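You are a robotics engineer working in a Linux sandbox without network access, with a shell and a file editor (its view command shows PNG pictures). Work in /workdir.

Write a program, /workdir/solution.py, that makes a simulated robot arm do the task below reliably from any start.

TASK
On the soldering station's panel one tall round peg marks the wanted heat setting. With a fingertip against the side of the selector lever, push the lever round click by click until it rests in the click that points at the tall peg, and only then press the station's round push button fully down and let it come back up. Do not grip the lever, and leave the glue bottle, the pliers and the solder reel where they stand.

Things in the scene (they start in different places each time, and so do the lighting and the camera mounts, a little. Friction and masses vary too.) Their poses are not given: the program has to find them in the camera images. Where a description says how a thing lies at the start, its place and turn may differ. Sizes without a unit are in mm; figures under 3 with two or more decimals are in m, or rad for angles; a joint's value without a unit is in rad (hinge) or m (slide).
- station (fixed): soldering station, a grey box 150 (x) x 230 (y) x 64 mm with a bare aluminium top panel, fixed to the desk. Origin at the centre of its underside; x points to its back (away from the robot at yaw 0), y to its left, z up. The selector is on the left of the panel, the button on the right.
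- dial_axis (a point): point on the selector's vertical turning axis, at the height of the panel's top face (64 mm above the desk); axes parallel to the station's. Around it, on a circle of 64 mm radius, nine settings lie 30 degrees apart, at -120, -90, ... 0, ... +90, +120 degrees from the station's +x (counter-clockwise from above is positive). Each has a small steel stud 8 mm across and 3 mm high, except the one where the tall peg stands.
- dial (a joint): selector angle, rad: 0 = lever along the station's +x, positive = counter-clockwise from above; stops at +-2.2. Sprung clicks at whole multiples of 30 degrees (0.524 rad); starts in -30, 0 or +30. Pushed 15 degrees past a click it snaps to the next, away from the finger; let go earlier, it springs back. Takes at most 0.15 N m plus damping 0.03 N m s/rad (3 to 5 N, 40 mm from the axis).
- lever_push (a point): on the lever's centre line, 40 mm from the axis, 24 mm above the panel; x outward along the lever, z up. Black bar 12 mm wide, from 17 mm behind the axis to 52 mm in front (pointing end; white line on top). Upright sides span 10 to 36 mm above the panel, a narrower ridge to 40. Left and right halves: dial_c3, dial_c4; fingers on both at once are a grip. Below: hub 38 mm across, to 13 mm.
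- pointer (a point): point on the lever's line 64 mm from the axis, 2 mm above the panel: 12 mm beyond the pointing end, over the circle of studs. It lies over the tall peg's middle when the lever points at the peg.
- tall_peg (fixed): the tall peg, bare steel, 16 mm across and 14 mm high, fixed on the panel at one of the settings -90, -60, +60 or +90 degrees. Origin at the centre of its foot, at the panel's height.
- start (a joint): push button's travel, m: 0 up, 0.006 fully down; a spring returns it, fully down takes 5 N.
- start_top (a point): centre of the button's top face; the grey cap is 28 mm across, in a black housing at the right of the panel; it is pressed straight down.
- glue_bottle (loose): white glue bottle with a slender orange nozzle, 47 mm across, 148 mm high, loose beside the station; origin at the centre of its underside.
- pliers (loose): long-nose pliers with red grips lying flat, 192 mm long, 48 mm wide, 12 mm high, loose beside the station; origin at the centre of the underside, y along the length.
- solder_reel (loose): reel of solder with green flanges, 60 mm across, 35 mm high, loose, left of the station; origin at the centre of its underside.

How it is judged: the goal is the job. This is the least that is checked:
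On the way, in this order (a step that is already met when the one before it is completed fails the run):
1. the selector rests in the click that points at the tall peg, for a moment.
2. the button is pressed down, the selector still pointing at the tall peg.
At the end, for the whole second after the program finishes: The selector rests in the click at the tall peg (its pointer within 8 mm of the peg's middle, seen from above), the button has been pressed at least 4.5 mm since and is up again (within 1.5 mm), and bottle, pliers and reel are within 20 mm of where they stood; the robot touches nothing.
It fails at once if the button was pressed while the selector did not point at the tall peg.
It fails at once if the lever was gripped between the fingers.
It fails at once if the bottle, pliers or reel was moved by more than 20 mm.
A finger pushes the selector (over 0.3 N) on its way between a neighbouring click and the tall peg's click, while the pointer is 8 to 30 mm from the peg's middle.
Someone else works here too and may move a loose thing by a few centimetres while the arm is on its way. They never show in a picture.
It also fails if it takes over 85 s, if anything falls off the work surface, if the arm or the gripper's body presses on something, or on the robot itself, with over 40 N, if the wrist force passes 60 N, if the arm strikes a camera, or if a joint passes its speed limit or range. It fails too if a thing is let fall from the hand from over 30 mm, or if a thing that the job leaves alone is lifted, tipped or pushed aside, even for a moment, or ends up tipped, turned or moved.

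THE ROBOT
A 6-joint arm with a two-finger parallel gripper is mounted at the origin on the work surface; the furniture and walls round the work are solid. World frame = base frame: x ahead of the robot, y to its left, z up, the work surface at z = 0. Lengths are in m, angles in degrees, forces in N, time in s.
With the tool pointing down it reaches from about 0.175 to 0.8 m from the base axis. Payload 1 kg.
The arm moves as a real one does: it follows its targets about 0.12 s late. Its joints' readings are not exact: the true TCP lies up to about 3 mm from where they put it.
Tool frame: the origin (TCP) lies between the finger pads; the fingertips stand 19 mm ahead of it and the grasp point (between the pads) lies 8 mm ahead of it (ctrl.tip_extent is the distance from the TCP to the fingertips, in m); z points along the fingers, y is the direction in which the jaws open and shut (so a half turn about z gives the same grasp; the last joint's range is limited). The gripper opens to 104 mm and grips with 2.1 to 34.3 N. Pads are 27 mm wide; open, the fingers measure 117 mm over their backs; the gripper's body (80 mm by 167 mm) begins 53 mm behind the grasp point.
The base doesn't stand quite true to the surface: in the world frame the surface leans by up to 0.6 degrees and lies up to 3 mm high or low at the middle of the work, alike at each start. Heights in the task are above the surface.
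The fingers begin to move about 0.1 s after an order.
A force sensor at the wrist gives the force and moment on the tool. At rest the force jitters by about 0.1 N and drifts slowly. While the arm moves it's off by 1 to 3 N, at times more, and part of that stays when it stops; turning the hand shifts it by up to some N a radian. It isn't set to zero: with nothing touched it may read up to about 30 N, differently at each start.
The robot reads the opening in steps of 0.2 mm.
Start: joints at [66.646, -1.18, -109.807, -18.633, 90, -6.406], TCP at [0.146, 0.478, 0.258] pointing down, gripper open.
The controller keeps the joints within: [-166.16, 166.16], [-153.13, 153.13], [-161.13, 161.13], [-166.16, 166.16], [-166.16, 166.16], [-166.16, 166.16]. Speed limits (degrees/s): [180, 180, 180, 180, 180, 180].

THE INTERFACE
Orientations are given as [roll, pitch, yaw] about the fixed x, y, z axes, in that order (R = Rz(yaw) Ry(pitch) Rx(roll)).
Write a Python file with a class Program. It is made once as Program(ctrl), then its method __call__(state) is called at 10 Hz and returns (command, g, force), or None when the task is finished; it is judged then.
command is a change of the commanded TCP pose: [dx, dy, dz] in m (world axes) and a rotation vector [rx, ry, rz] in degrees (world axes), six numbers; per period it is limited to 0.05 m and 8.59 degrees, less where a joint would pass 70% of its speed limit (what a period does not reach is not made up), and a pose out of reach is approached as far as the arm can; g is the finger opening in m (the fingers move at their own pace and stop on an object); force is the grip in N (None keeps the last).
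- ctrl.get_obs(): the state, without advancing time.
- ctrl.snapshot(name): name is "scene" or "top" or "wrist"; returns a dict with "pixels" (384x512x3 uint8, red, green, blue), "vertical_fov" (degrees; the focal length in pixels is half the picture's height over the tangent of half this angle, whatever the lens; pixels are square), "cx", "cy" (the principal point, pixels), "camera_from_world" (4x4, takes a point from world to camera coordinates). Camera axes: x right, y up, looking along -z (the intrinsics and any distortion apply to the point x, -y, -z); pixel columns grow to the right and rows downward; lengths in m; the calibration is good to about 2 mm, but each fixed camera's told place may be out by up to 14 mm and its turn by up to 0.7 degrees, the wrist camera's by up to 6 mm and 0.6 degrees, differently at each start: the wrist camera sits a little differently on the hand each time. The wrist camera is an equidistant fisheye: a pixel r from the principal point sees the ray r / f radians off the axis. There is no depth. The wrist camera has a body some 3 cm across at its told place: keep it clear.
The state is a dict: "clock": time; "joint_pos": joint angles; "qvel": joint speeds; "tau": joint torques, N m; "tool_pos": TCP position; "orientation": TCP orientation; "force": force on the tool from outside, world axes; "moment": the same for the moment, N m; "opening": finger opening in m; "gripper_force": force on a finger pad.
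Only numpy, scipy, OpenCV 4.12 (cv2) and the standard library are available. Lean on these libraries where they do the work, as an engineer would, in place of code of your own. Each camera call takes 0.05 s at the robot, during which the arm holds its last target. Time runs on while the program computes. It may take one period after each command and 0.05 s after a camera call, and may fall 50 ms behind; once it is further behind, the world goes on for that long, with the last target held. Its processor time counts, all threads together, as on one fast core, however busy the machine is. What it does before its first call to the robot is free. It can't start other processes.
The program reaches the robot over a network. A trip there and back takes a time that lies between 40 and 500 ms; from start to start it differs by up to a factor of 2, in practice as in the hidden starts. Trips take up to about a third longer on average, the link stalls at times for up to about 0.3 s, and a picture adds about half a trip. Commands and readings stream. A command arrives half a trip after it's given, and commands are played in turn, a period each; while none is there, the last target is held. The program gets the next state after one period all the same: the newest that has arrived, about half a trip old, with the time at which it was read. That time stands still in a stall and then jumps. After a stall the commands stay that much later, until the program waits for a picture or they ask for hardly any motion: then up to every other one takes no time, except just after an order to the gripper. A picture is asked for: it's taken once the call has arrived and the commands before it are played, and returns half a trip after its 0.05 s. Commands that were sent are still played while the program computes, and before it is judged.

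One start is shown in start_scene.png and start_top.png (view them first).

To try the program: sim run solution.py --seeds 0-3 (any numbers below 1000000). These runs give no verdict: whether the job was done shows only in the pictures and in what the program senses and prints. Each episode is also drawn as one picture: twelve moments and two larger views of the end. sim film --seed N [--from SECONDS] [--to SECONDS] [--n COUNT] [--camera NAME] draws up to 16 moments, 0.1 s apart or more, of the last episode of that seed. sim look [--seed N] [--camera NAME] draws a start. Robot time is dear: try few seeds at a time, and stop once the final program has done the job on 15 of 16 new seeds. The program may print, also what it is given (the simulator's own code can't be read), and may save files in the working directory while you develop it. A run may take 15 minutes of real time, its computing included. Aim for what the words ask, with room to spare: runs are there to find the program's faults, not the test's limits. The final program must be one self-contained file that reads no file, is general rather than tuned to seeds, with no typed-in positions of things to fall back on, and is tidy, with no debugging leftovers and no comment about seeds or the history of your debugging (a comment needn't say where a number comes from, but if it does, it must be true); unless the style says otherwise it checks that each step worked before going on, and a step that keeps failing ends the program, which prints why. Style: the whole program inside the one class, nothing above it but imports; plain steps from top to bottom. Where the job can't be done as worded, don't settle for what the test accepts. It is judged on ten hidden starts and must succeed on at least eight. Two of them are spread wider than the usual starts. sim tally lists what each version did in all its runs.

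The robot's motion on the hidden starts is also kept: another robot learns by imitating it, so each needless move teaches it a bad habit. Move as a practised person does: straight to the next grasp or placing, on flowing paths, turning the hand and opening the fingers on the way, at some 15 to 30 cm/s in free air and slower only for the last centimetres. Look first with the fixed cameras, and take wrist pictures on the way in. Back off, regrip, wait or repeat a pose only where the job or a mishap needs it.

View /workdir/start_scene.png

View /workdir/start_top.png

```bash
cd /workdir; ls -la; sim --help; sim run --help; sim look --help; sim film --help; nproc
```

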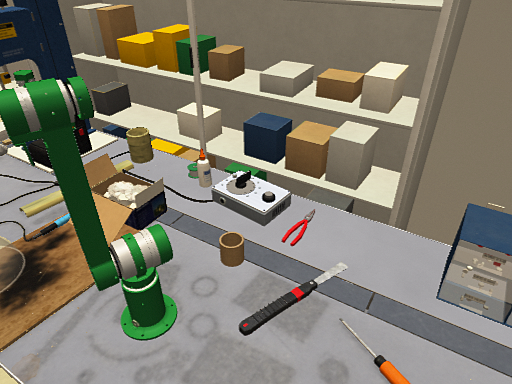

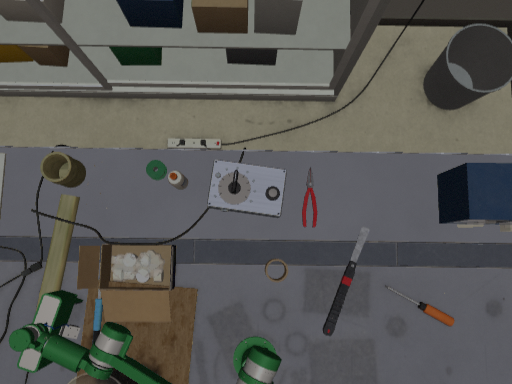

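```text
total 560
drwxr-xr-x  3 agent agent   4096 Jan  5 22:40 .
drwxr-xr-x 23 root  root    4096 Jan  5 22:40 ..
drwxr-xr-x  2 agent agent   4096 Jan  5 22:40 pics
-rw-r--r--  1 agent agent 316598 Jan  1  1970 start_scene.png
-rw-r--r--  1 agent agent 239265 Jan  1  1970 start_top.png
usage: sim [-h] {run,look,film,tally} ...

positional arguments:
  {run,look,film,tally}

options:
  -h, --help            show this help message and exit
usage: sim run [-h] [--seeds SEEDS] [--film] program

positional arguments:
  program

options:
  -h, --help     show this help message and exit
  --seeds SEEDS
  --film
usage: sim look [-h] [--seed SEED] [--camera CAMERA]

options:
  -h, --help       show this help message and exit
  --seed SEED
  --camera CAMERA
usage: sim film [-h] [--seed SEED] [--from START] [--to STOP] [--n N]
                [--camera CAMERA]

options:
  -h, --help       show this help message and exit
  --seed SEED
  --from START
  --to STOP
  --n N
  --camera CAMERA
4
```

```bash
cd /workdir; for s in 0 1 2 3 4 5; do sim look --seed $s --camera top; done; sim look --seed 0 --camera wrist; sim look --seed 1; ls pics; sim tally; python3 -c "import matplotlib, PIL; print('ok')"
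```

```text
picture: /workdir/pics/look_1.png
picture: /workdir/pics/look_2.png
picture: /workdir/pics/look_3.png
picture: /workdir/pics/look_4.png
picture: /workdir/pics/look_5.png
picture: /workdir/pics/look_6.png
picture: /workdir/pics/look_7.png
picture: /workdir/pics/look_8.png
look_1.png
look_2.png
look_3.png
look_4.png
look_5.png
look_6.png
look_7.png
look_8.png
no runs yet
Traceback (most recent call last):
  File "<string>", line 1, in <module>
    import matplotlib, PIL; print('ok')
    ^^^^^^^^^^^^^^^^^^^^^^
ModuleNotFoundError: No module named 'matplotlib'
```

```bash
cd /workdir; python3 -c "
import cv2,numpy as np
I=[cv2.imread(f'pics/look_{i}.png') for i in range(1,9)]
print([i.shape for i in I])
cv2.imwrite('m.png',np.vstack([np.hstack(I[:3]),np.hstack(I[3:6])]))
"
```

View /workdir/m.png

View /workdir/pics/look_7.png

View /workdir/pics/look_8.png

```text
[(384, 512, 3), (384, 512, 3), (384, 512, 3), (384, 512, 3), (384, 512, 3), (384, 512, 3), (384, 512, 3), (384, 512, 3)]
```

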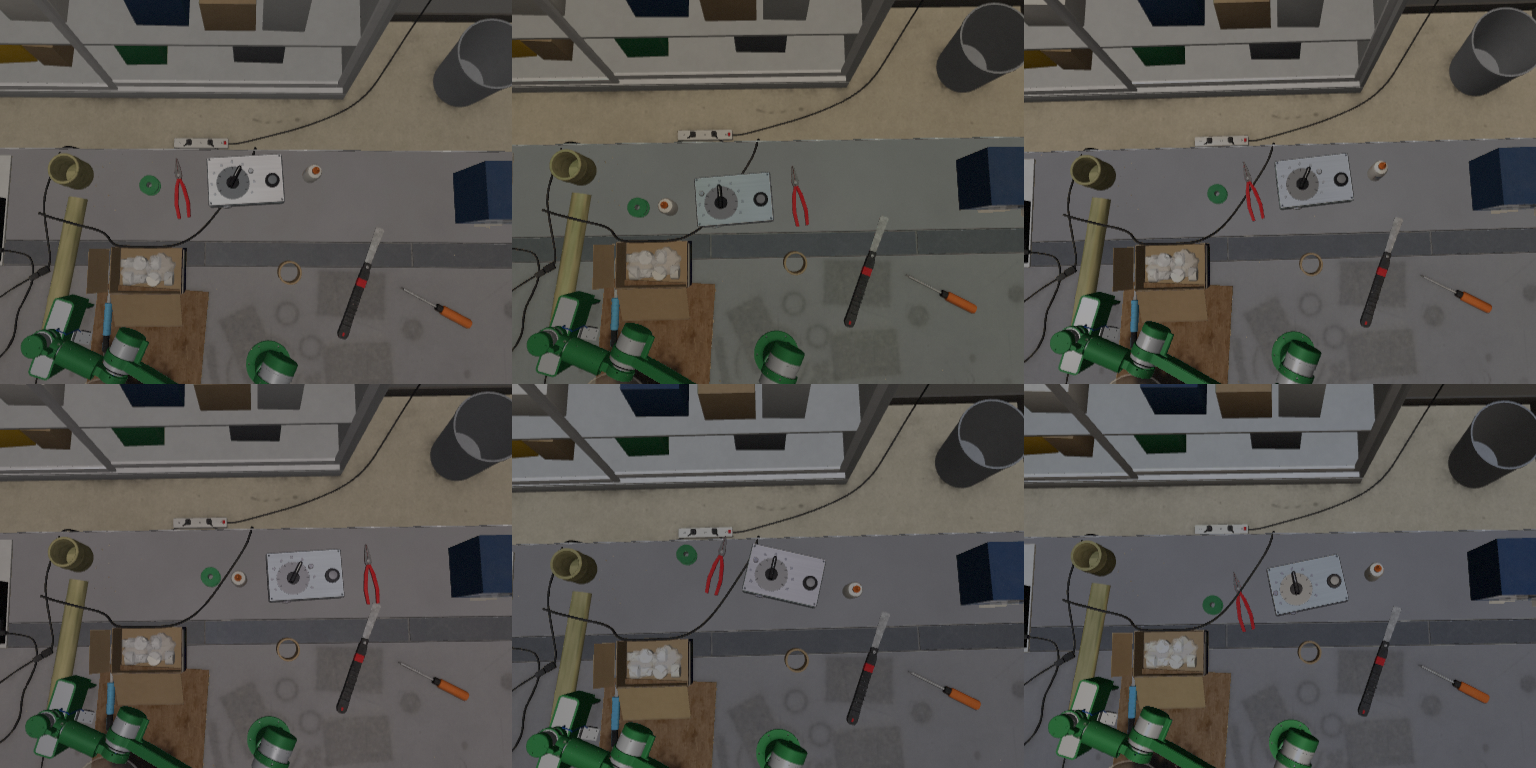

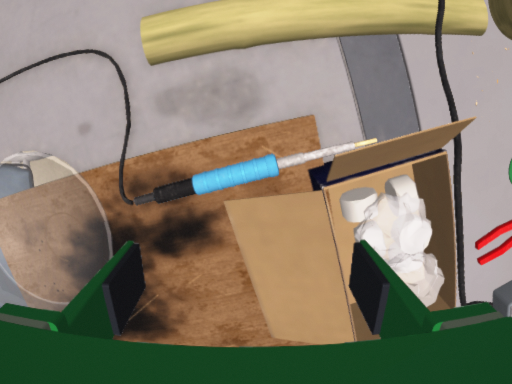

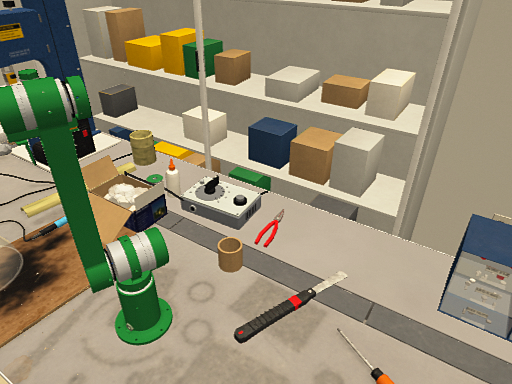

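```bash
cd /workdir; mkdir -p d; cat > p0.py <<'E'
import numpy as np, pickle, time
class Program:
    def __init__(s,ctrl): s.c=ctrl
    def __call__(s,st):
        np.set_printoptions(precision=4,suppress=True)
        print(st, s.c.tip_extent, [a for a in dir(s.c) if a[0]!='_'])
        o={}
        for n in('top','scene','wrist'):
            p=s.c.snapshot(n); o[n]=p
            print(n,{k:v for k,v in p.items() if k not in('pixels','camera_from_world')}); print(np.linalg.inv(p['camera_from_world'])); print(s.c.get_obs()['clock'])
        pickle.dump((st,o),open('d/p0.pkl','wb'))
E
sim run p0.py --seeds 0
python3 -c "
import cv2,numpy as np
I=[cv2.resize(cv2.imread(f'pics/look_{i}.png')[140:250,170:340],None,fx=3.5,fy=3.5,interpolation=cv2.INTER_CUBIC) for i in range(1,7)]
cv2.imwrite('m.png',np.vstack([np.hstack(I[:3]),np.hstack(I[3:6])]))
"
```

View /workdir/m.png

```text
seed 0: ran (2.71 s)
  peaks (forces smoothed over 0.04 s; joint_speed as a share of its limit): {'wrist_N': 0.01, 'joint_speed': 0.0}
  printed:
    {'clock': 0.0, 'joint_pos': array([  66.6561,   -1.1783, -110.0231,  -18.3447,   90.0742,   -6.4096]), 'qvel': array([ 0.0473, -0.0494, -0.0944, -0.0515, -0.0637, -0.0313]), 'tau': array([ -0.0018, -10.4654,   9.1146,  -1.8242,  -0.0035,   0.0053]), 'tool_pos': array([0.1446, 0.4765, 0.2548]), 'orientation': array([-179.8704,    0.4887,   73.0659]), 'force': array([  8.386 ,  16.1558, -27.0634]), 'moment': array([ 0.4189, -0.5125, -0.1756]), 'gripper_force': 0.0, 'opening': 0.103812} 0.019 ['PlanningError', 'get_obs', 'snapshot', 'tip_extent']
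    top {'vertical_fov': 46.797108873030034, 'cx': 253.55463096208973, 'cy': 189.2132669436601}
    [[-0.003   0.9916 -0.1291  0.3497]
     [-1.     -0.0023  0.0055  0.0544]
     [ 0.0052  0.1291  0.9916  1.3862]
     [ 0.      0.      0.      1.    ]]
    0.325
    scene {'vertical_fov': 53.89775228683872, 'cx': 249.72790051188704, 'cy': 189.41495281706207}
    [[ 0.5424  0.479  -0.6902 -0.3608]
     [-0.8395  0.2778 -0.4669 -0.5625]
     [-0.0319  0.8327  0.5528  0.7626]
     [ 0.      0.      0.      1.    ]]
    0.8
    wrist {'vertical_fov': 59.339180998129784, 'cx': 253.57547845721564, 'cy': 196.58796197449934}
    [[ 0.9568  0.278   0.0848  0.1729]
     [-0.2906  0.9179  0.2702  0.5463]
     [-0.0027 -0.2832  0.9591  0.3826]
     [ 0.      0.      0.      1.    ]]
    1.2667
1 run
```

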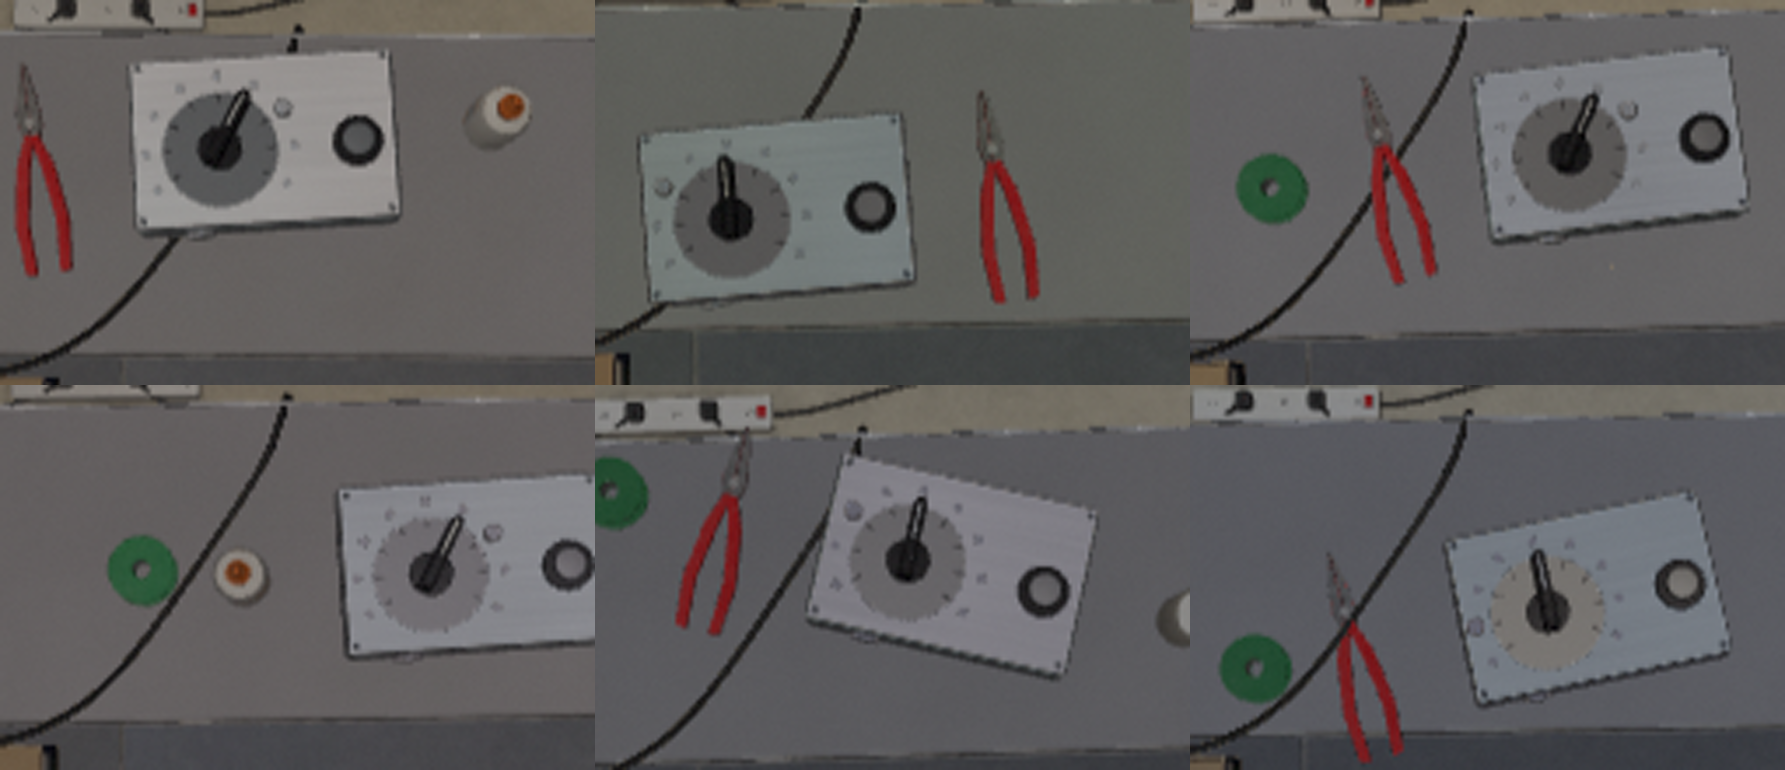

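```bash
cd /workdir; cat > p1.py <<'E'
import numpy as np, pickle, time, cv2
from scipy.spatial.transform import Rotation as Rot
class Program:
    def __init__(s,ctrl): s.c=ctrl; s.g=s.run(); s.open=0.104; s.pics=[]; s.log=[]
    def __call__(s,st):
        s.st=st; r=next(s.g,None); s.log.append((st,s.pos.copy())); return r
    @staticmethod
    def project(shot,P,fish):
        T=shot['camera_from_world']; c=(P@T[:3,:3].T+T[:3,3])*[1,-1,-1]
        f=192/np.tan(np.radians(shot['vertical_fov'])/2)
        r=np.hypot(c[...,0],c[...,1])+1e-12
        k=f*np.arctan2(r,c[...,2])/r if fish else f/c[...,2]
        return c[...,:2]*k[...,None]+[shot['cx'],shot['cy']]
    def find(s,shot):
        st=.003
        X,Y=np.meshgrid(np.arange(.15,.85,st),np.arange(-.5,.5,st),indexing='ij')
        uv=s.project(shot,np.dstack([X,Y,0*X+.07]),False).astype('f')
        im=cv2.remap(cv2.cvtColor(shot['pixels'],cv2.COLOR_RGB2GRAY),uv,None,cv2.INTER_LINEAR).astype('f')
        a=np.arange(-46,47)*st; U,V=np.meshgrid(a,a,indexing='ij'); best=(-1,)
        for yaw in np.radians(np.arange(-60,61,4)):
            x=U*np.cos(yaw)+V*np.sin(yaw); y=-U*np.sin(yaw)+V*np.cos(yaw)
            t=np.where((abs(x)<.073)&(abs(y)<.113),1,.7)
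            t[np.hypot(x,y-.04)<.019]=0
            t[abs(np.hypot(x,y+.08)-.018)<.004]=0
            _,sc,_,(j,i)=cv2.minMaxLoc(cv2.matchTemplate(im,t.astype('f'),cv2.TM_CCOEFF_NORMED))
            best=max(best,(sc,X[i+46,j+46],Y[i+46,j+46],yaw))
        return best
    def move(s,p,yaw,v=.25,wait=5):
        R=Rot.from_euler('xyz',[np.pi,0,yaw]); rv=(R*s.R.inv()).as_rotvec(degrees=True); d=np.array(p)-s.pos
        n=int(max(np.linalg.norm(d)/v,np.linalg.norm(rv)/50)*10)+3
        u=np.linspace(0,1,n+1); u=np.diff(u*u*(3-2*u))
        for k in u:
            s.pos=s.pos+d*k; yield np.r_[d*k,rv*k],s.open,10
        s.R=R
        for k in range(wait): yield np.zeros(6),s.open,10
    def snap(s,n='wrist'):
        s.pics.append((n,s.c.snapshot(n),s.c.get_obs(),s.pos.copy()))
        print(n,s.pics[-1][2]['clock'],np.round(s.pics[-1][2]['tool_pos']-s.pos,4),np.round(s.pics[-1][2]['orientation'],2))
    def run(s):
        s.pos=s.st['tool_pos'].copy(); s.R=Rot.from_euler('xyz',s.st['orientation'],degrees=True)
        s.snap('top'); s.snap()
        sc,x,y,yaw=s.find(s.pics[0][1]); print(sc,x,y,np.degrees(yaw))
        W=lambda a,b,z:[x+a*np.cos(yaw)-b*np.sin(yaw),y+a*np.sin(yaw)+b*np.cos(yaw),z]
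        h=np.pi/2
        yield from s.move(W(0,-.02,.22),yaw+h,wait=0); s.snap()
        yield from s.move(W(0,-.02,.22),yaw+h); s.snap()
        s.open=0
        yield from s.move(W(0,-.02,.17),yaw+h,wait=12); s.snap(); s.snap('scene')
        yield from s.move(W(0.04,0.02,.2),yaw+h); s.snap()
        yield from s.move(W(0.0,-.11,.14),yaw+h); s.snap()
        yield from s.move(W(-.04,0,.17),yaw); s.snap(); s.snap('scene')
        yield from s.move(W(-.05,-.06,.135),yaw); s.snap()
        pickle.dump((s.pics,s.log),open('d/p1_%d.pkl'%int(x*1e3),'wb'))
E
python3 -c "
import p1,pickle,cv2,numpy as np,time
st,o=pickle.load(open('d/p0.pkl','rb')); P=p1.Program(None)
for i in range(1,7):
    s=dict(o['top']); s['pixels']=cv2.imread(f'pics/look_{i}.png')[...,::-1].copy(); t=time.process_time(); b=P.find(s); print(np.round(b,3),P.project(s,np.array([b[1],b[2],.07]),0),time.process_time()-t)
"
```

```text
[0.62  0.549 0.073 0.   ] [244.88728157 180.01051186] 0.040638364999999954
[0.633 0.489 0.142 0.07 ] [221.74799647 199.96800005] 0.036679565999999886
[ 0.567  0.546 -0.062  0.07 ] [289.89189039 180.89905891] 0.036548677000000085
[ 0.708  0.513 -0.11   0.07 ] [306.08273959 191.7770898 ] 0.03617351600000007
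[ 0.694  0.513 -0.008 -0.209] [271.98877708 191.85820715] 0.036214207
[ 0.696  0.486 -0.044  0.209] [284.13304805 200.81400332] 0.036200775000000185
```

```bash
cd /workdir; sim run p1.py --seeds 4-5; ls d; python3 -c "
import pickle,cv2,numpy as np,glob
for k,f in enumerate(sorted(glob.glob('d/p1_*'))):
    p,l=pickle.load(open(f,'rb')); I=[q[1]['pixels'][...,::-1] for q in p[2:]]
    cv2.imwrite(f'm{k}.png',np.vstack([np.hstack(I[i:i+3]) for i in (0,3,6)]))
"
```

View /workdir/m0.png

View /workdir/m1.png

```text
seed 4: ran (17.11 s)
  peaks (forces smoothed over 0.04 s; joint_speed as a share of its limit): {'wrist_N': 1.37, 'joint_speed': 0.41}
  printed:
    top 0.2833 [ 0. -0.  0.] [-179.87    0.49   73.07]
    wrist 0.7 [-0. -0.  0.] [-179.87    0.49   73.07]
    0.691269040107727 0.5070000000000003 -0.022999999999999576 -16.0
    wrist 3.9333 [0.0008 0.0019 0.0027] [179.88  -0.47  74.  ]
    wrist 5.1667 [0.0011 0.0018 0.0027] [179.87  -0.5   73.99]
    wrist 7.2917 [0.0012 0.0018 0.0027] [179.86  -0.49  73.98]
    scene 7.6917 [0.0011 0.0018 0.0027] [179.86  -0.49  73.98]
    wrist 9.1167 [0.0011 0.0007 0.0026] [179.88  -0.49  73.84]
    wrist 10.8333 [0.0013 0.002  0.0028] [179.86  -0.55  73.99]
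    wrist 13.8583 [0.0008 0.     0.0024] [179.7   -0.49 -16.19]
    scene 14.2667 [ 0.001  -0.      0.0027] [179.71  -0.52 -16.18]
    wrist 15.6917 [0.0011 0.0015 0.0028] [179.86  -0.51 -16.01]
seed 5: ran (15.57 s)
  peaks (forces smoothed over 0.04 s; joint_speed as a share of its limit): {'wrist_N': 1.35, 'joint_speed': 0.39}
  printed:
    top 0.2083 [-0. -0.  0.] [-179.87    0.49   73.07]
    wrist 0.4833 [-0. -0.  0.] [-179.87    0.49   73.07]
    0.7306217551231384 0.4710000000000003 -0.05899999999999961 8.0
    wrist 3.5667 [0.0002 0.0018 0.0026] [179.92  -0.46  97.93]
    wrist 4.675 [0.0011 0.0017 0.0027] [179.87  -0.5   97.98]
    wrist 6.5667 [0.0012 0.0018 0.0027] [179.86  -0.49  97.99]
    scene 6.85 [0.0012 0.0018 0.0027] [179.86  -0.49  97.99]
    wrist 8.1417 [ 0.0009 -0.0001  0.0026] [179.93  -0.33  97.84]
    wrist 9.7333 [0.0012 0.0017 0.0028] [179.84  -0.53  97.94]
    wrist 12.6167 [0.0008 0.0002 0.0027] [179.71  -0.42   7.85]
    scene 12.8917 [0.001  0.0008 0.0027] [179.87  -0.49   7.85]
    wrist 14.1917 [0.001  0.0017 0.0027] [179.92  -0.51   7.99]
seed 4 drawn, picture: /workdir/pics/film_3_4.png
seed 5 drawn, picture: /workdir/pics/film_3_5.png
2 run
p0.pkl
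p1_471.pkl
p1_507.pkl
```

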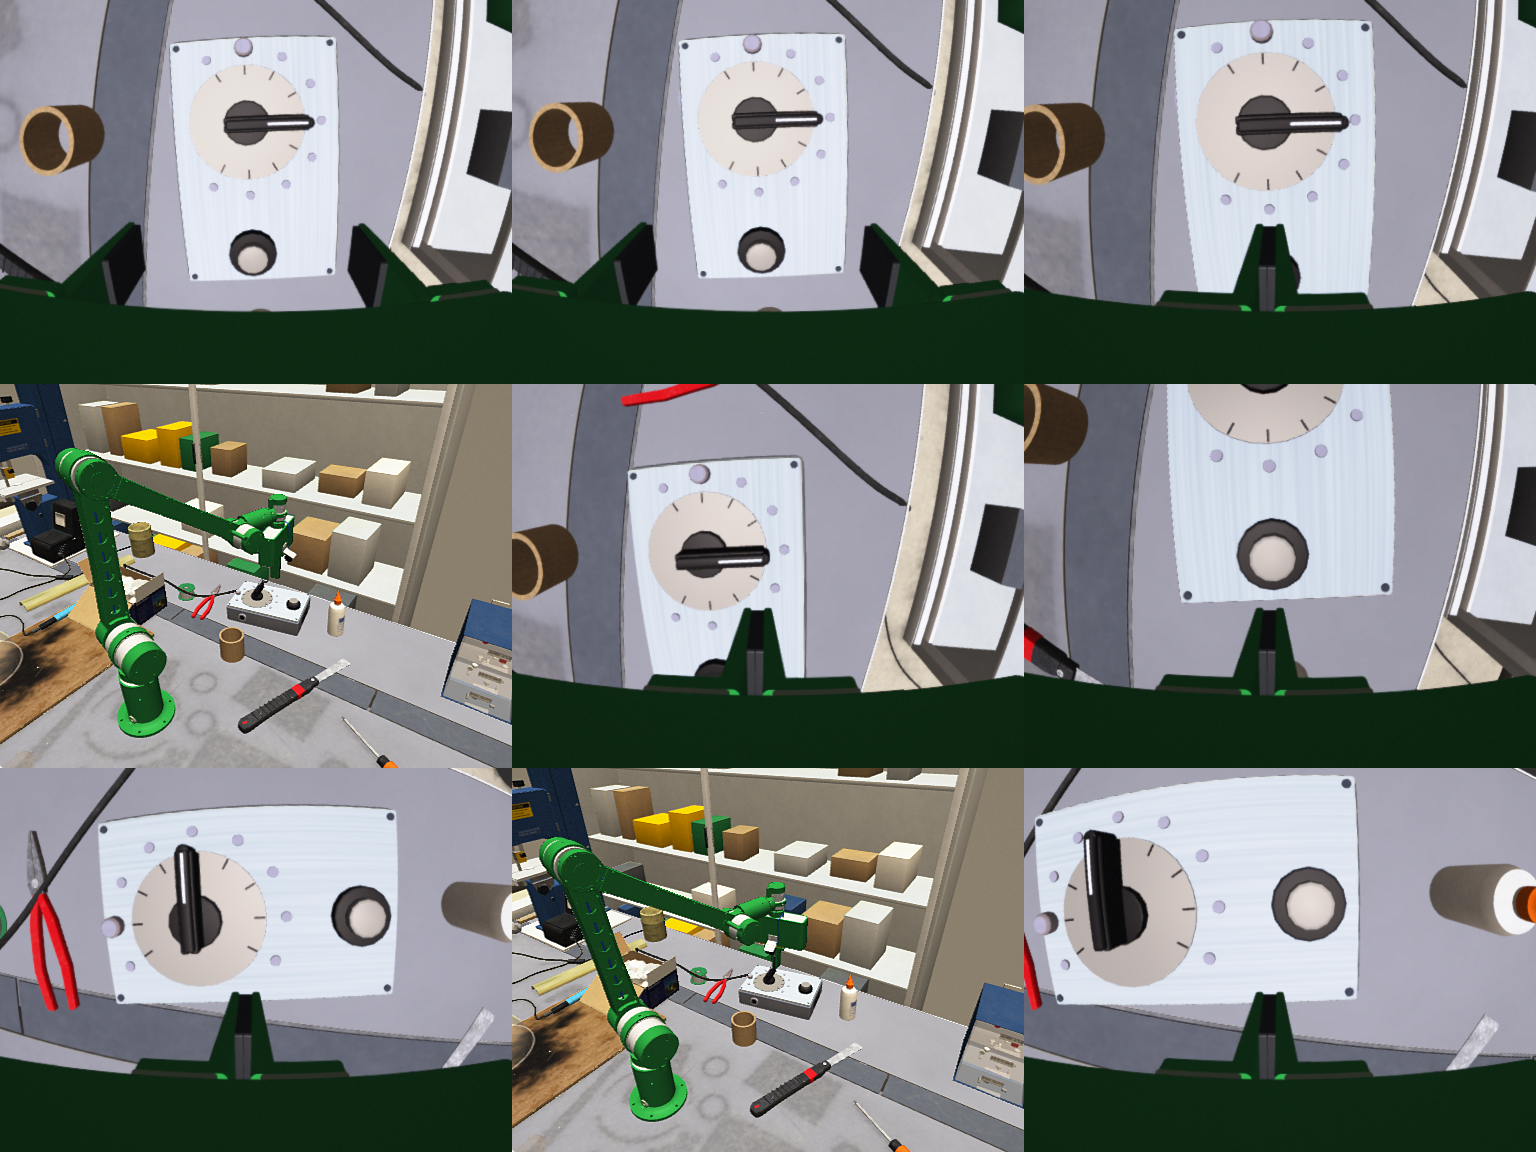

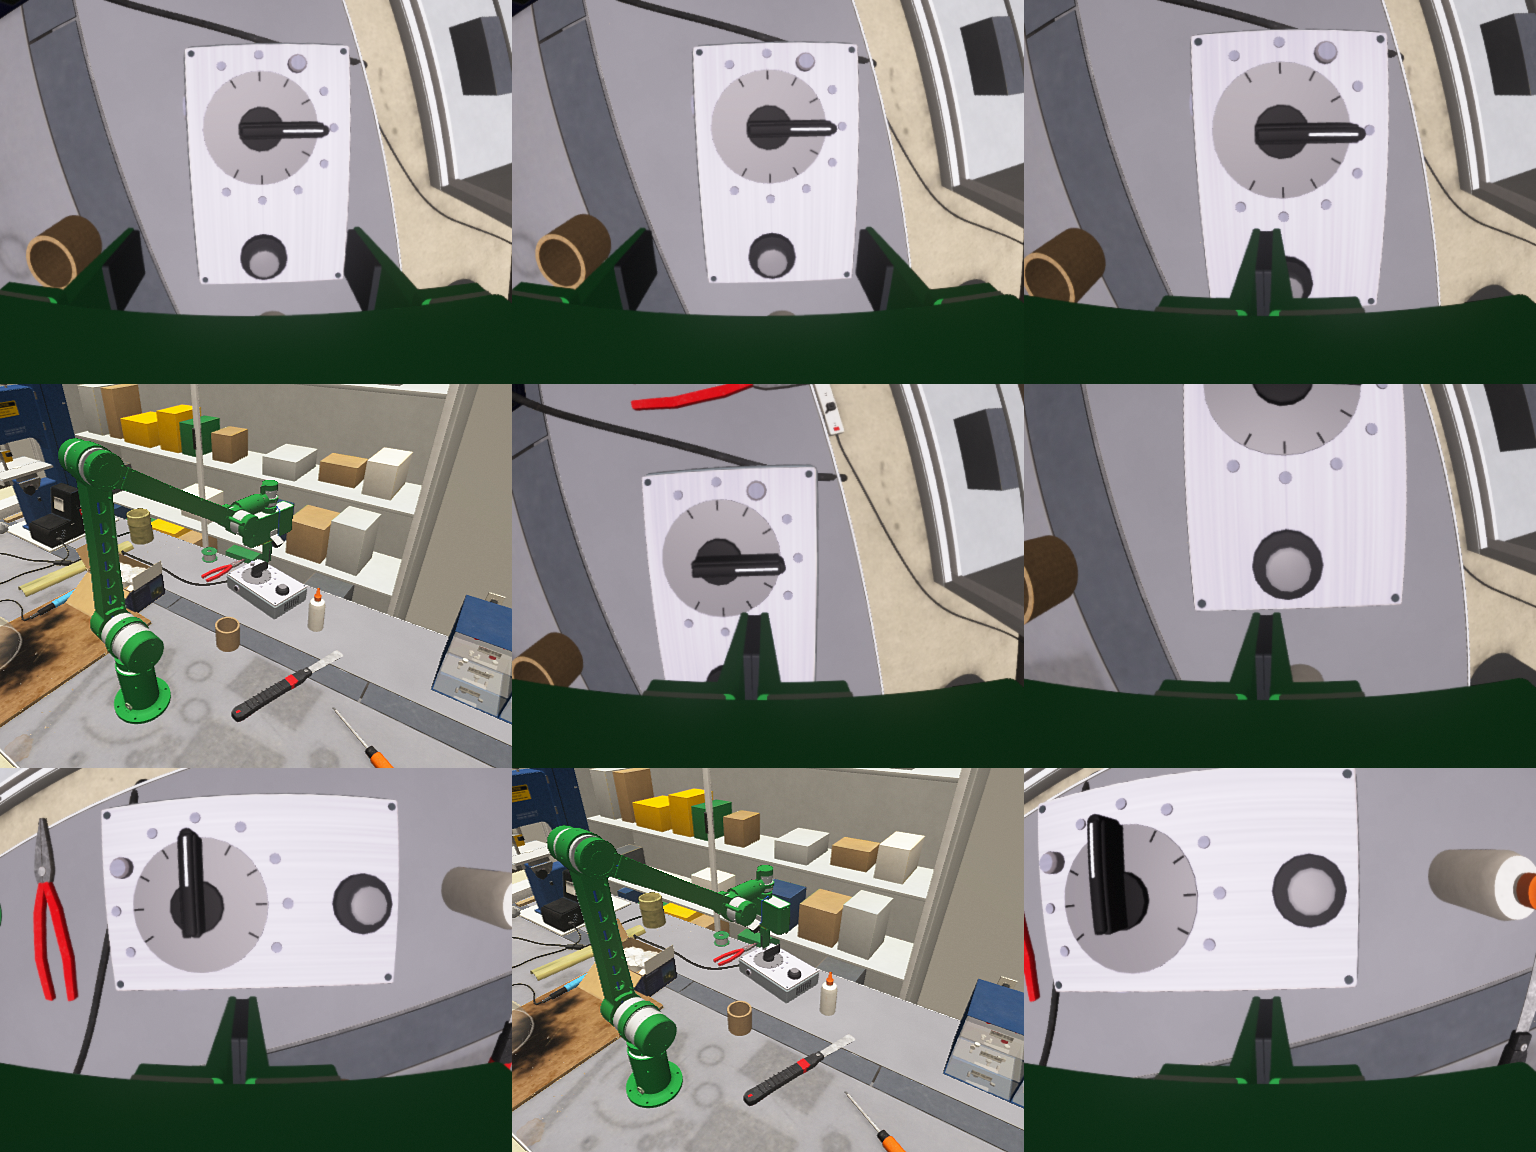

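```bash
cd /workdir; cat > a1.py <<'E'
import pickle,cv2,numpy as np,glob,p1
from scipy.spatial.transform import Rotation as Rot
np.set_printoptions(precision=4,suppress=True,linewidth=150)
def TT(st):
    T=np.eye(4);T[:3,:3]=Rot.from_euler('xyz',st['orientation'],degrees=True).as_matrix();T[:3,3]=st['tool_pos'];return T
rows=[]
st,o=pickle.load(open('d/p0.pkl','rb')); C=np.linalg.inv(o['wrist']['camera_from_world']@TT(st)); print(C[:3,3],Rot.from_matrix(C[:3,:3]).as_euler('xyz',degrees=True))
for k,f in enumerate(sorted(glob.glob('d/p1_*'))):
    p,l=pickle.load(open(f,'rb'))
    for n,s,st,pos in p:
        if n!='wrist':continue
        C=np.linalg.inv(s['camera_from_world']@TT(st)); print(C[:3,3],Rot.from_matrix(C[:3,:3]).as_euler('xyz',degrees=True),s['vertical_fov'],s['cx'],s['cy'],st['opening'])
    if k==0:
        for st,pos in l[:45]: print(round(st['clock'],2),st['tool_pos'],pos,st['orientation'],st['force'],st['opening'])
    r=[]
    for i,(x,y) in((3,(75,210)),(3,(330,210)),(7,(195,210))):
        n,s,st,pos=p[i]; im=cv2.resize((255*(s['pixels'][y:y+110,x:x+90,::-1]/255)**.6).astype('u1'),None,fx=6,fy=6,interpolation=cv2.INTER_CUBIC)
        for a in(-.0135,.0135):
          for sg in(-1,1):
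            for b in(0,.0065):
                u=p1.Program.project(s,(TT(st)@[a,sg*(st['opening']/2+b),.019,1])[:3],1); cv2.circle(im,tuple(((u-[x,y]+.5)*6).astype(int)),3,(0,0,255),-1)
        r.append(im)
    rows.append(np.hstack(r))
cv2.imwrite('m.png',np.vstack(rows))
E
python3 a1.py
```

View /workdir/m.png

```text
[ 0.0739  0.0064 -0.1284] [164.0399  -0.0256  89.958 ]
[ 0.0739  0.0064 -0.1284] [164.0374  -0.0261  89.9584] 59.339180998129784 253.57547845721564 196.58796197449934 0.103812
[ 0.0767  0.0047 -0.1284] [164.      -0.0609  90.1497] 59.339180998129784 253.57547845721564 196.58796197449934 0.103812
[ 0.0739  0.0064 -0.1284] [164.0401  -0.0228  89.9605] 59.339180998129784 253.57547845721564 196.58796197449934 0.103812
[ 0.0739  0.0064 -0.1284] [164.0394  -0.0264  89.9581] 59.339180998129784 253.57547845721564 196.58796197449934 0.000492
[ 0.0749  0.0064 -0.1285] [164.2191   0.0233  89.8592] 59.339180998129784 253.57547845721564 196.58796197449934 0.000492
[ 0.0738  0.0064 -0.1285] [164.064    0.0037  89.9858] 59.339180998129784 253.57547845721564 196.58796197449934 0.000492
[ 0.0741  0.0059 -0.1284] [164.1095  -0.1939  89.9256] 59.339180998129784 253.57547845721564 196.58796197449934 0.000492
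[ 0.0739  0.0064 -0.1284] [164.0643  -0.056   89.9485] 59.339180998129784 253.57547845721564 196.58796197449934 0.000492
0.0 [0.1446 0.4765 0.2548] [0.1459 0.4744 0.2547] [-179.8701    0.4884   73.0663] [  3.7128 -19.0082  -3.711 ] 0.103812
0.58 [0.1446 0.4765 0.2548] [0.1494 0.4684 0.2543] [-179.8706    0.4881   73.0652] [  3.9517 -19.1372  -3.8212] 0.103812
0.68 [0.1446 0.4765 0.2549] [0.1552 0.4587 0.2537] [-179.8696    0.487    73.0656] [  3.8781 -18.9001  -3.9979] 0.103812
0.78 [0.1447 0.4765 0.2561] [0.1629 0.4457 0.2529] [-179.8788    0.2924   73.2132] [  3.779  -18.8489  -3.974 ] 0.103812
0.88 [0.1471 0.4734 0.2567] [0.1724 0.4297 0.2519] [-179.924     0.1471   73.4081] [  4.414  -18.3385  -4.2984] 0.103812
0.98 [0.1519 0.4662 0.2564] [0.1835 0.4109 0.2507] [-179.9376    0.0819   73.6313] [  1.9861 -17.5816  -2.8335] 0.103812
1.08 [0.1588 0.4554 0.2559] [0.1961 0.3897 0.2494] [-179.9559    0.042    74.0737] [  2.0849 -18.2708  -3.1568] 0.103812
1.18 [0.1673 0.4414 0.2551] [0.2099 0.3664 0.2479] [-179.9574    0.0233   74.6555] [  2.7341 -17.343   -2.5024] 0.103812
1.28 [0.1775 0.4247 0.2543] [0.2248 0.3413 0.2463] [-179.9724   -0.0401   75.4001] [  3.1638 -18.4045  -4.1451] 0.103812
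1.38 [0.1893 0.4053 0.2532] [0.2406 0.3146 0.2447] [-179.9918   -0.0898   76.2741] [  4.6445 -20.0742  -3.586 ] 0.103812
1.48 [0.2023 0.3834 0.2519] [0.2571 0.2867 0.2429] [179.9938  -0.1121  77.2525] [  3.9927 -19.1638  -4.5658] 0.103812
1.58 [0.2166 0.3595 0.2504] [0.2742 0.2579 0.2411] [179.9742  -0.1304  78.3235] [  4.5137 -18.2507  -3.966 ] 0.103812
1.68 [0.2319 0.334  0.2488] [0.2916 0.2285 0.2393] [179.9591  -0.1522  79.4703] [  4.1229 -17.8259  -3.9769] 0.103812
1.78 [0.248  0.307  0.2471] [0.3092 0.1988 0.2374] [179.949   -0.1781  80.6816] [  2.1027 -20.9214  -3.6409] 0.103812
1.88 [0.2647 0.279  0.2454] [0.3268 0.1692 0.2355] [179.9368  -0.2041  81.9422] [  2.7529 -18.5565  -3.4932] 0.103812
1.98 [0.2819 0.2502 0.2435] [0.3442 0.1398 0.2337] [179.9241  -0.2269  83.2404] [  3.4402 -19.6446  -1.8587] 0.103812
2.08 [0.2993 0.2208 0.2416] [0.3613 0.111  0.2319] [179.9182  -0.2451  84.565 ] [  6.3886 -18.129   -1.581 ] 0.103812
2.18 [0.3166 0.1912 0.2395] [0.3778 0.0831 0.2302] [179.9741  -0.2313  85.9158] [  4.0183 -19.927   -3.5706] 0.103812
2.28 [0.3341 0.1617 0.2383] [0.3936 0.0564 0.2285] [179.8655  -0.2964  87.2858] [  3.0145 -18.9001  -3.5055] 0.103812
2.38 [0.3503 0.1321 0.2349] [0.4085 0.0313 0.2269] [-179.9478   -0.2652   88.6744] [  3.1849 -20.7452  -2.9687] 0.103812
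2.48 [0.3672 0.1029 0.2331] [0.4224 0.008  0.2254] [-179.9459   -0.3024   89.8061] [  3.841  -21.2463  -3.8376] 0.103812
2.58 [0.3833 0.075  0.2314] [ 0.4349 -0.0132  0.2241] [-179.9532   -0.2621   90.956 ] [  5.4011 -19.4336  -2.0316] 0.103812
2.67 [0.3973 0.0512 0.23  ] [ 0.446  -0.032   0.2229] [-179.9555   -0.364    92.0846] [  5.2453 -18.329   -1.7917] 0.103812
2.77 [0.4116 0.0261 0.2285] [ 0.4556 -0.048   0.2219] [-179.9428   -0.2652   93.1849] [  5.541  -20.0722  -3.4058] 0.103812
2.88 [0.4259 0.0014 0.227 ] [ 0.4633 -0.061   0.2211] [-179.9305   -0.2536   94.2944] [  3.9932 -19.8836  -4.3582] 0.103812
2.98 [ 0.4378 -0.0191  0.2258] [ 0.469  -0.0707  0.2205] [-179.9259   -0.273    95.2145] [  5.3902 -20.9119  -2.2786] 0.103812
3.08 [ 0.4482 -0.037   0.2247] [ 0.4726 -0.0767  0.2201] [-179.9245   -0.2959   96.0112] [  3.3186 -19.266   -4.0048] 0.103812
3.18 [ 0.4569 -0.052   0.2237] [ 0.4738 -0.0788  0.22  ] [-179.9236   -0.3157   96.6813] [  4.5729 -20.5385  -2.4577] 0.103812
3.28 [ 0.4639 -0.0639  0.223 ] [ 0.4738 -0.0788  0.22  ] [-179.9364   -0.349    97.1972] [  3.2741 -19.6763  -2.175 ] 0.103812
3.67 [ 0.4745 -0.0771  0.2226] [ 0.4738 -0.0788  0.22  ] [179.8866  -0.5069  97.9858] [  3.7474 -19.1174  -3.9749] 0.103812
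3.68 [ 0.4746 -0.077   0.2226] [ 0.4738 -0.0788  0.22  ] [179.8765  -0.5275  97.987 ] [  3.8271 -19.1701  -3.7067] 0.103812
3.87 [ 0.4749 -0.0768  0.2227] [ 0.4738 -0.0788  0.22  ] [179.8312  -0.6016  97.9909] [  3.6174 -19.7545  -4.0129] 0.103812
3.97 [ 0.4749 -0.0769  0.2227] [ 0.4738 -0.0788  0.22  ] [179.844   -0.5648  97.9914] [  3.4224 -19.5763  -3.399 ] 0.103812
4.07 [ 0.4749 -0.077   0.2227] [ 0.4738 -0.0788  0.22  ] [179.8528  -0.5411  97.9895] [  3.5564 -19.5603  -3.3266] 0.103812
4.17 [ 0.4749 -0.0771  0.2227] [ 0.4738 -0.0788  0.22  ] [179.8593  -0.524   97.9903] [  3.4927 -19.5844  -3.4749] 0.103812
4.27 [ 0.4749 -0.0771  0.2227] [ 0.4738 -0.0788  0.22  ] [179.8619  -0.5138  97.9899] [  3.6025 -19.6273  -3.7764] 0.103812
4.37 [ 0.4749 -0.0771  0.2227] [ 0.4738 -0.0788  0.2122] [179.8656  -0.5068  97.9829] [  3.6701 -19.582   -3.6347] 0.103812
4.78 [ 0.4749 -0.0771  0.2227] [ 0.4738 -0.0788  0.195 ] [179.8679  -0.4972  97.9831] [  3.7104 -19.7025  -3.3929] 0.103812
4.88 [ 0.475  -0.077   0.2227] [ 0.4738 -0.0788  0.1778] [179.8575  -0.4893  97.9866] [  3.1014 -19.029   -3.7795] 0.103812
4.98 [ 0.4764 -0.0774  0.221 ] [ 0.4738 -0.0788  0.17  ] [179.5911  -0.3694  97.9922] [  3.0566 -19.1083  -2.997 ] 0.099056
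5.08 [ 0.4764 -0.0774  0.2095] [ 0.4738 -0.0788  0.17  ] [179.62    -0.3824  97.9931] [  3.7732 -17.0804  -3.4649] 0.074948
5.17 [ 0.4762 -0.0773  0.1944] [ 0.4738 -0.0788  0.17  ] [179.7168  -0.4265  97.992 ] [  4.9761 -19.7285  -2.5884] 0.0492
5.28 [ 0.4755 -0.0772  0.1798] [ 0.4738 -0.0788  0.17  ] [179.8671  -0.4939  97.9883] [  4.2473 -19.6044  -4.0908] 0.018204
5.38 [ 0.4753 -0.0771  0.1744] [ 0.4738 -0.0788  0.17  ] [179.8713  -0.4953  97.9882] [  4.0314 -18.8565  -4.4937] 0.002296
5.48 [ 0.4755 -0.0771  0.1737] [ 0.4738 -0.0788  0.17  ] [179.7962  -0.4629  97.9894] [  3.9805 -19.7503  -4.2182] 0.000492
[ 0.0739  0.0064 -0.1284] [164.0384  -0.0263  89.9581] 59.339180998129784 253.57547845721564 196.58796197449934 0.103812
[ 0.0756  0.0034 -0.1285] [163.9926  -0.0328  90.0265] 59.339180998129784 253.57547845721564 196.58796197449934 0.103812
[ 0.0739  0.0064 -0.1284] [164.0425  -0.0251  89.9489] 59.339180998129784 253.57547845721564 196.58796197449934 0.103812
[ 0.0739  0.0064 -0.1284] [164.0381  -0.0248  89.9577] 59.339180998129784 253.57547845721564 196.58796197449934 0.000492
[ 0.074   0.0063 -0.1283] [164.0578  -0.0418  89.9583] 59.339180998129784 253.57547845721564 196.58796197449934 0.000492
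[ 0.0739  0.0064 -0.1285] [164.0903  -0.0131  89.9615] 59.339180998129784 253.57547845721564 196.58796197449934 0.000492
[ 0.0735  0.0053 -0.1281] [163.9877  -0.1896  89.852 ] 59.339180998129784 253.57547845721564 196.58796197449934 0.000492
[ 0.074   0.0066 -0.1285] [164.0555  -0.0157  89.9504] 59.339180998129784 253.57547845721564 196.58796197449934 0.000492
```

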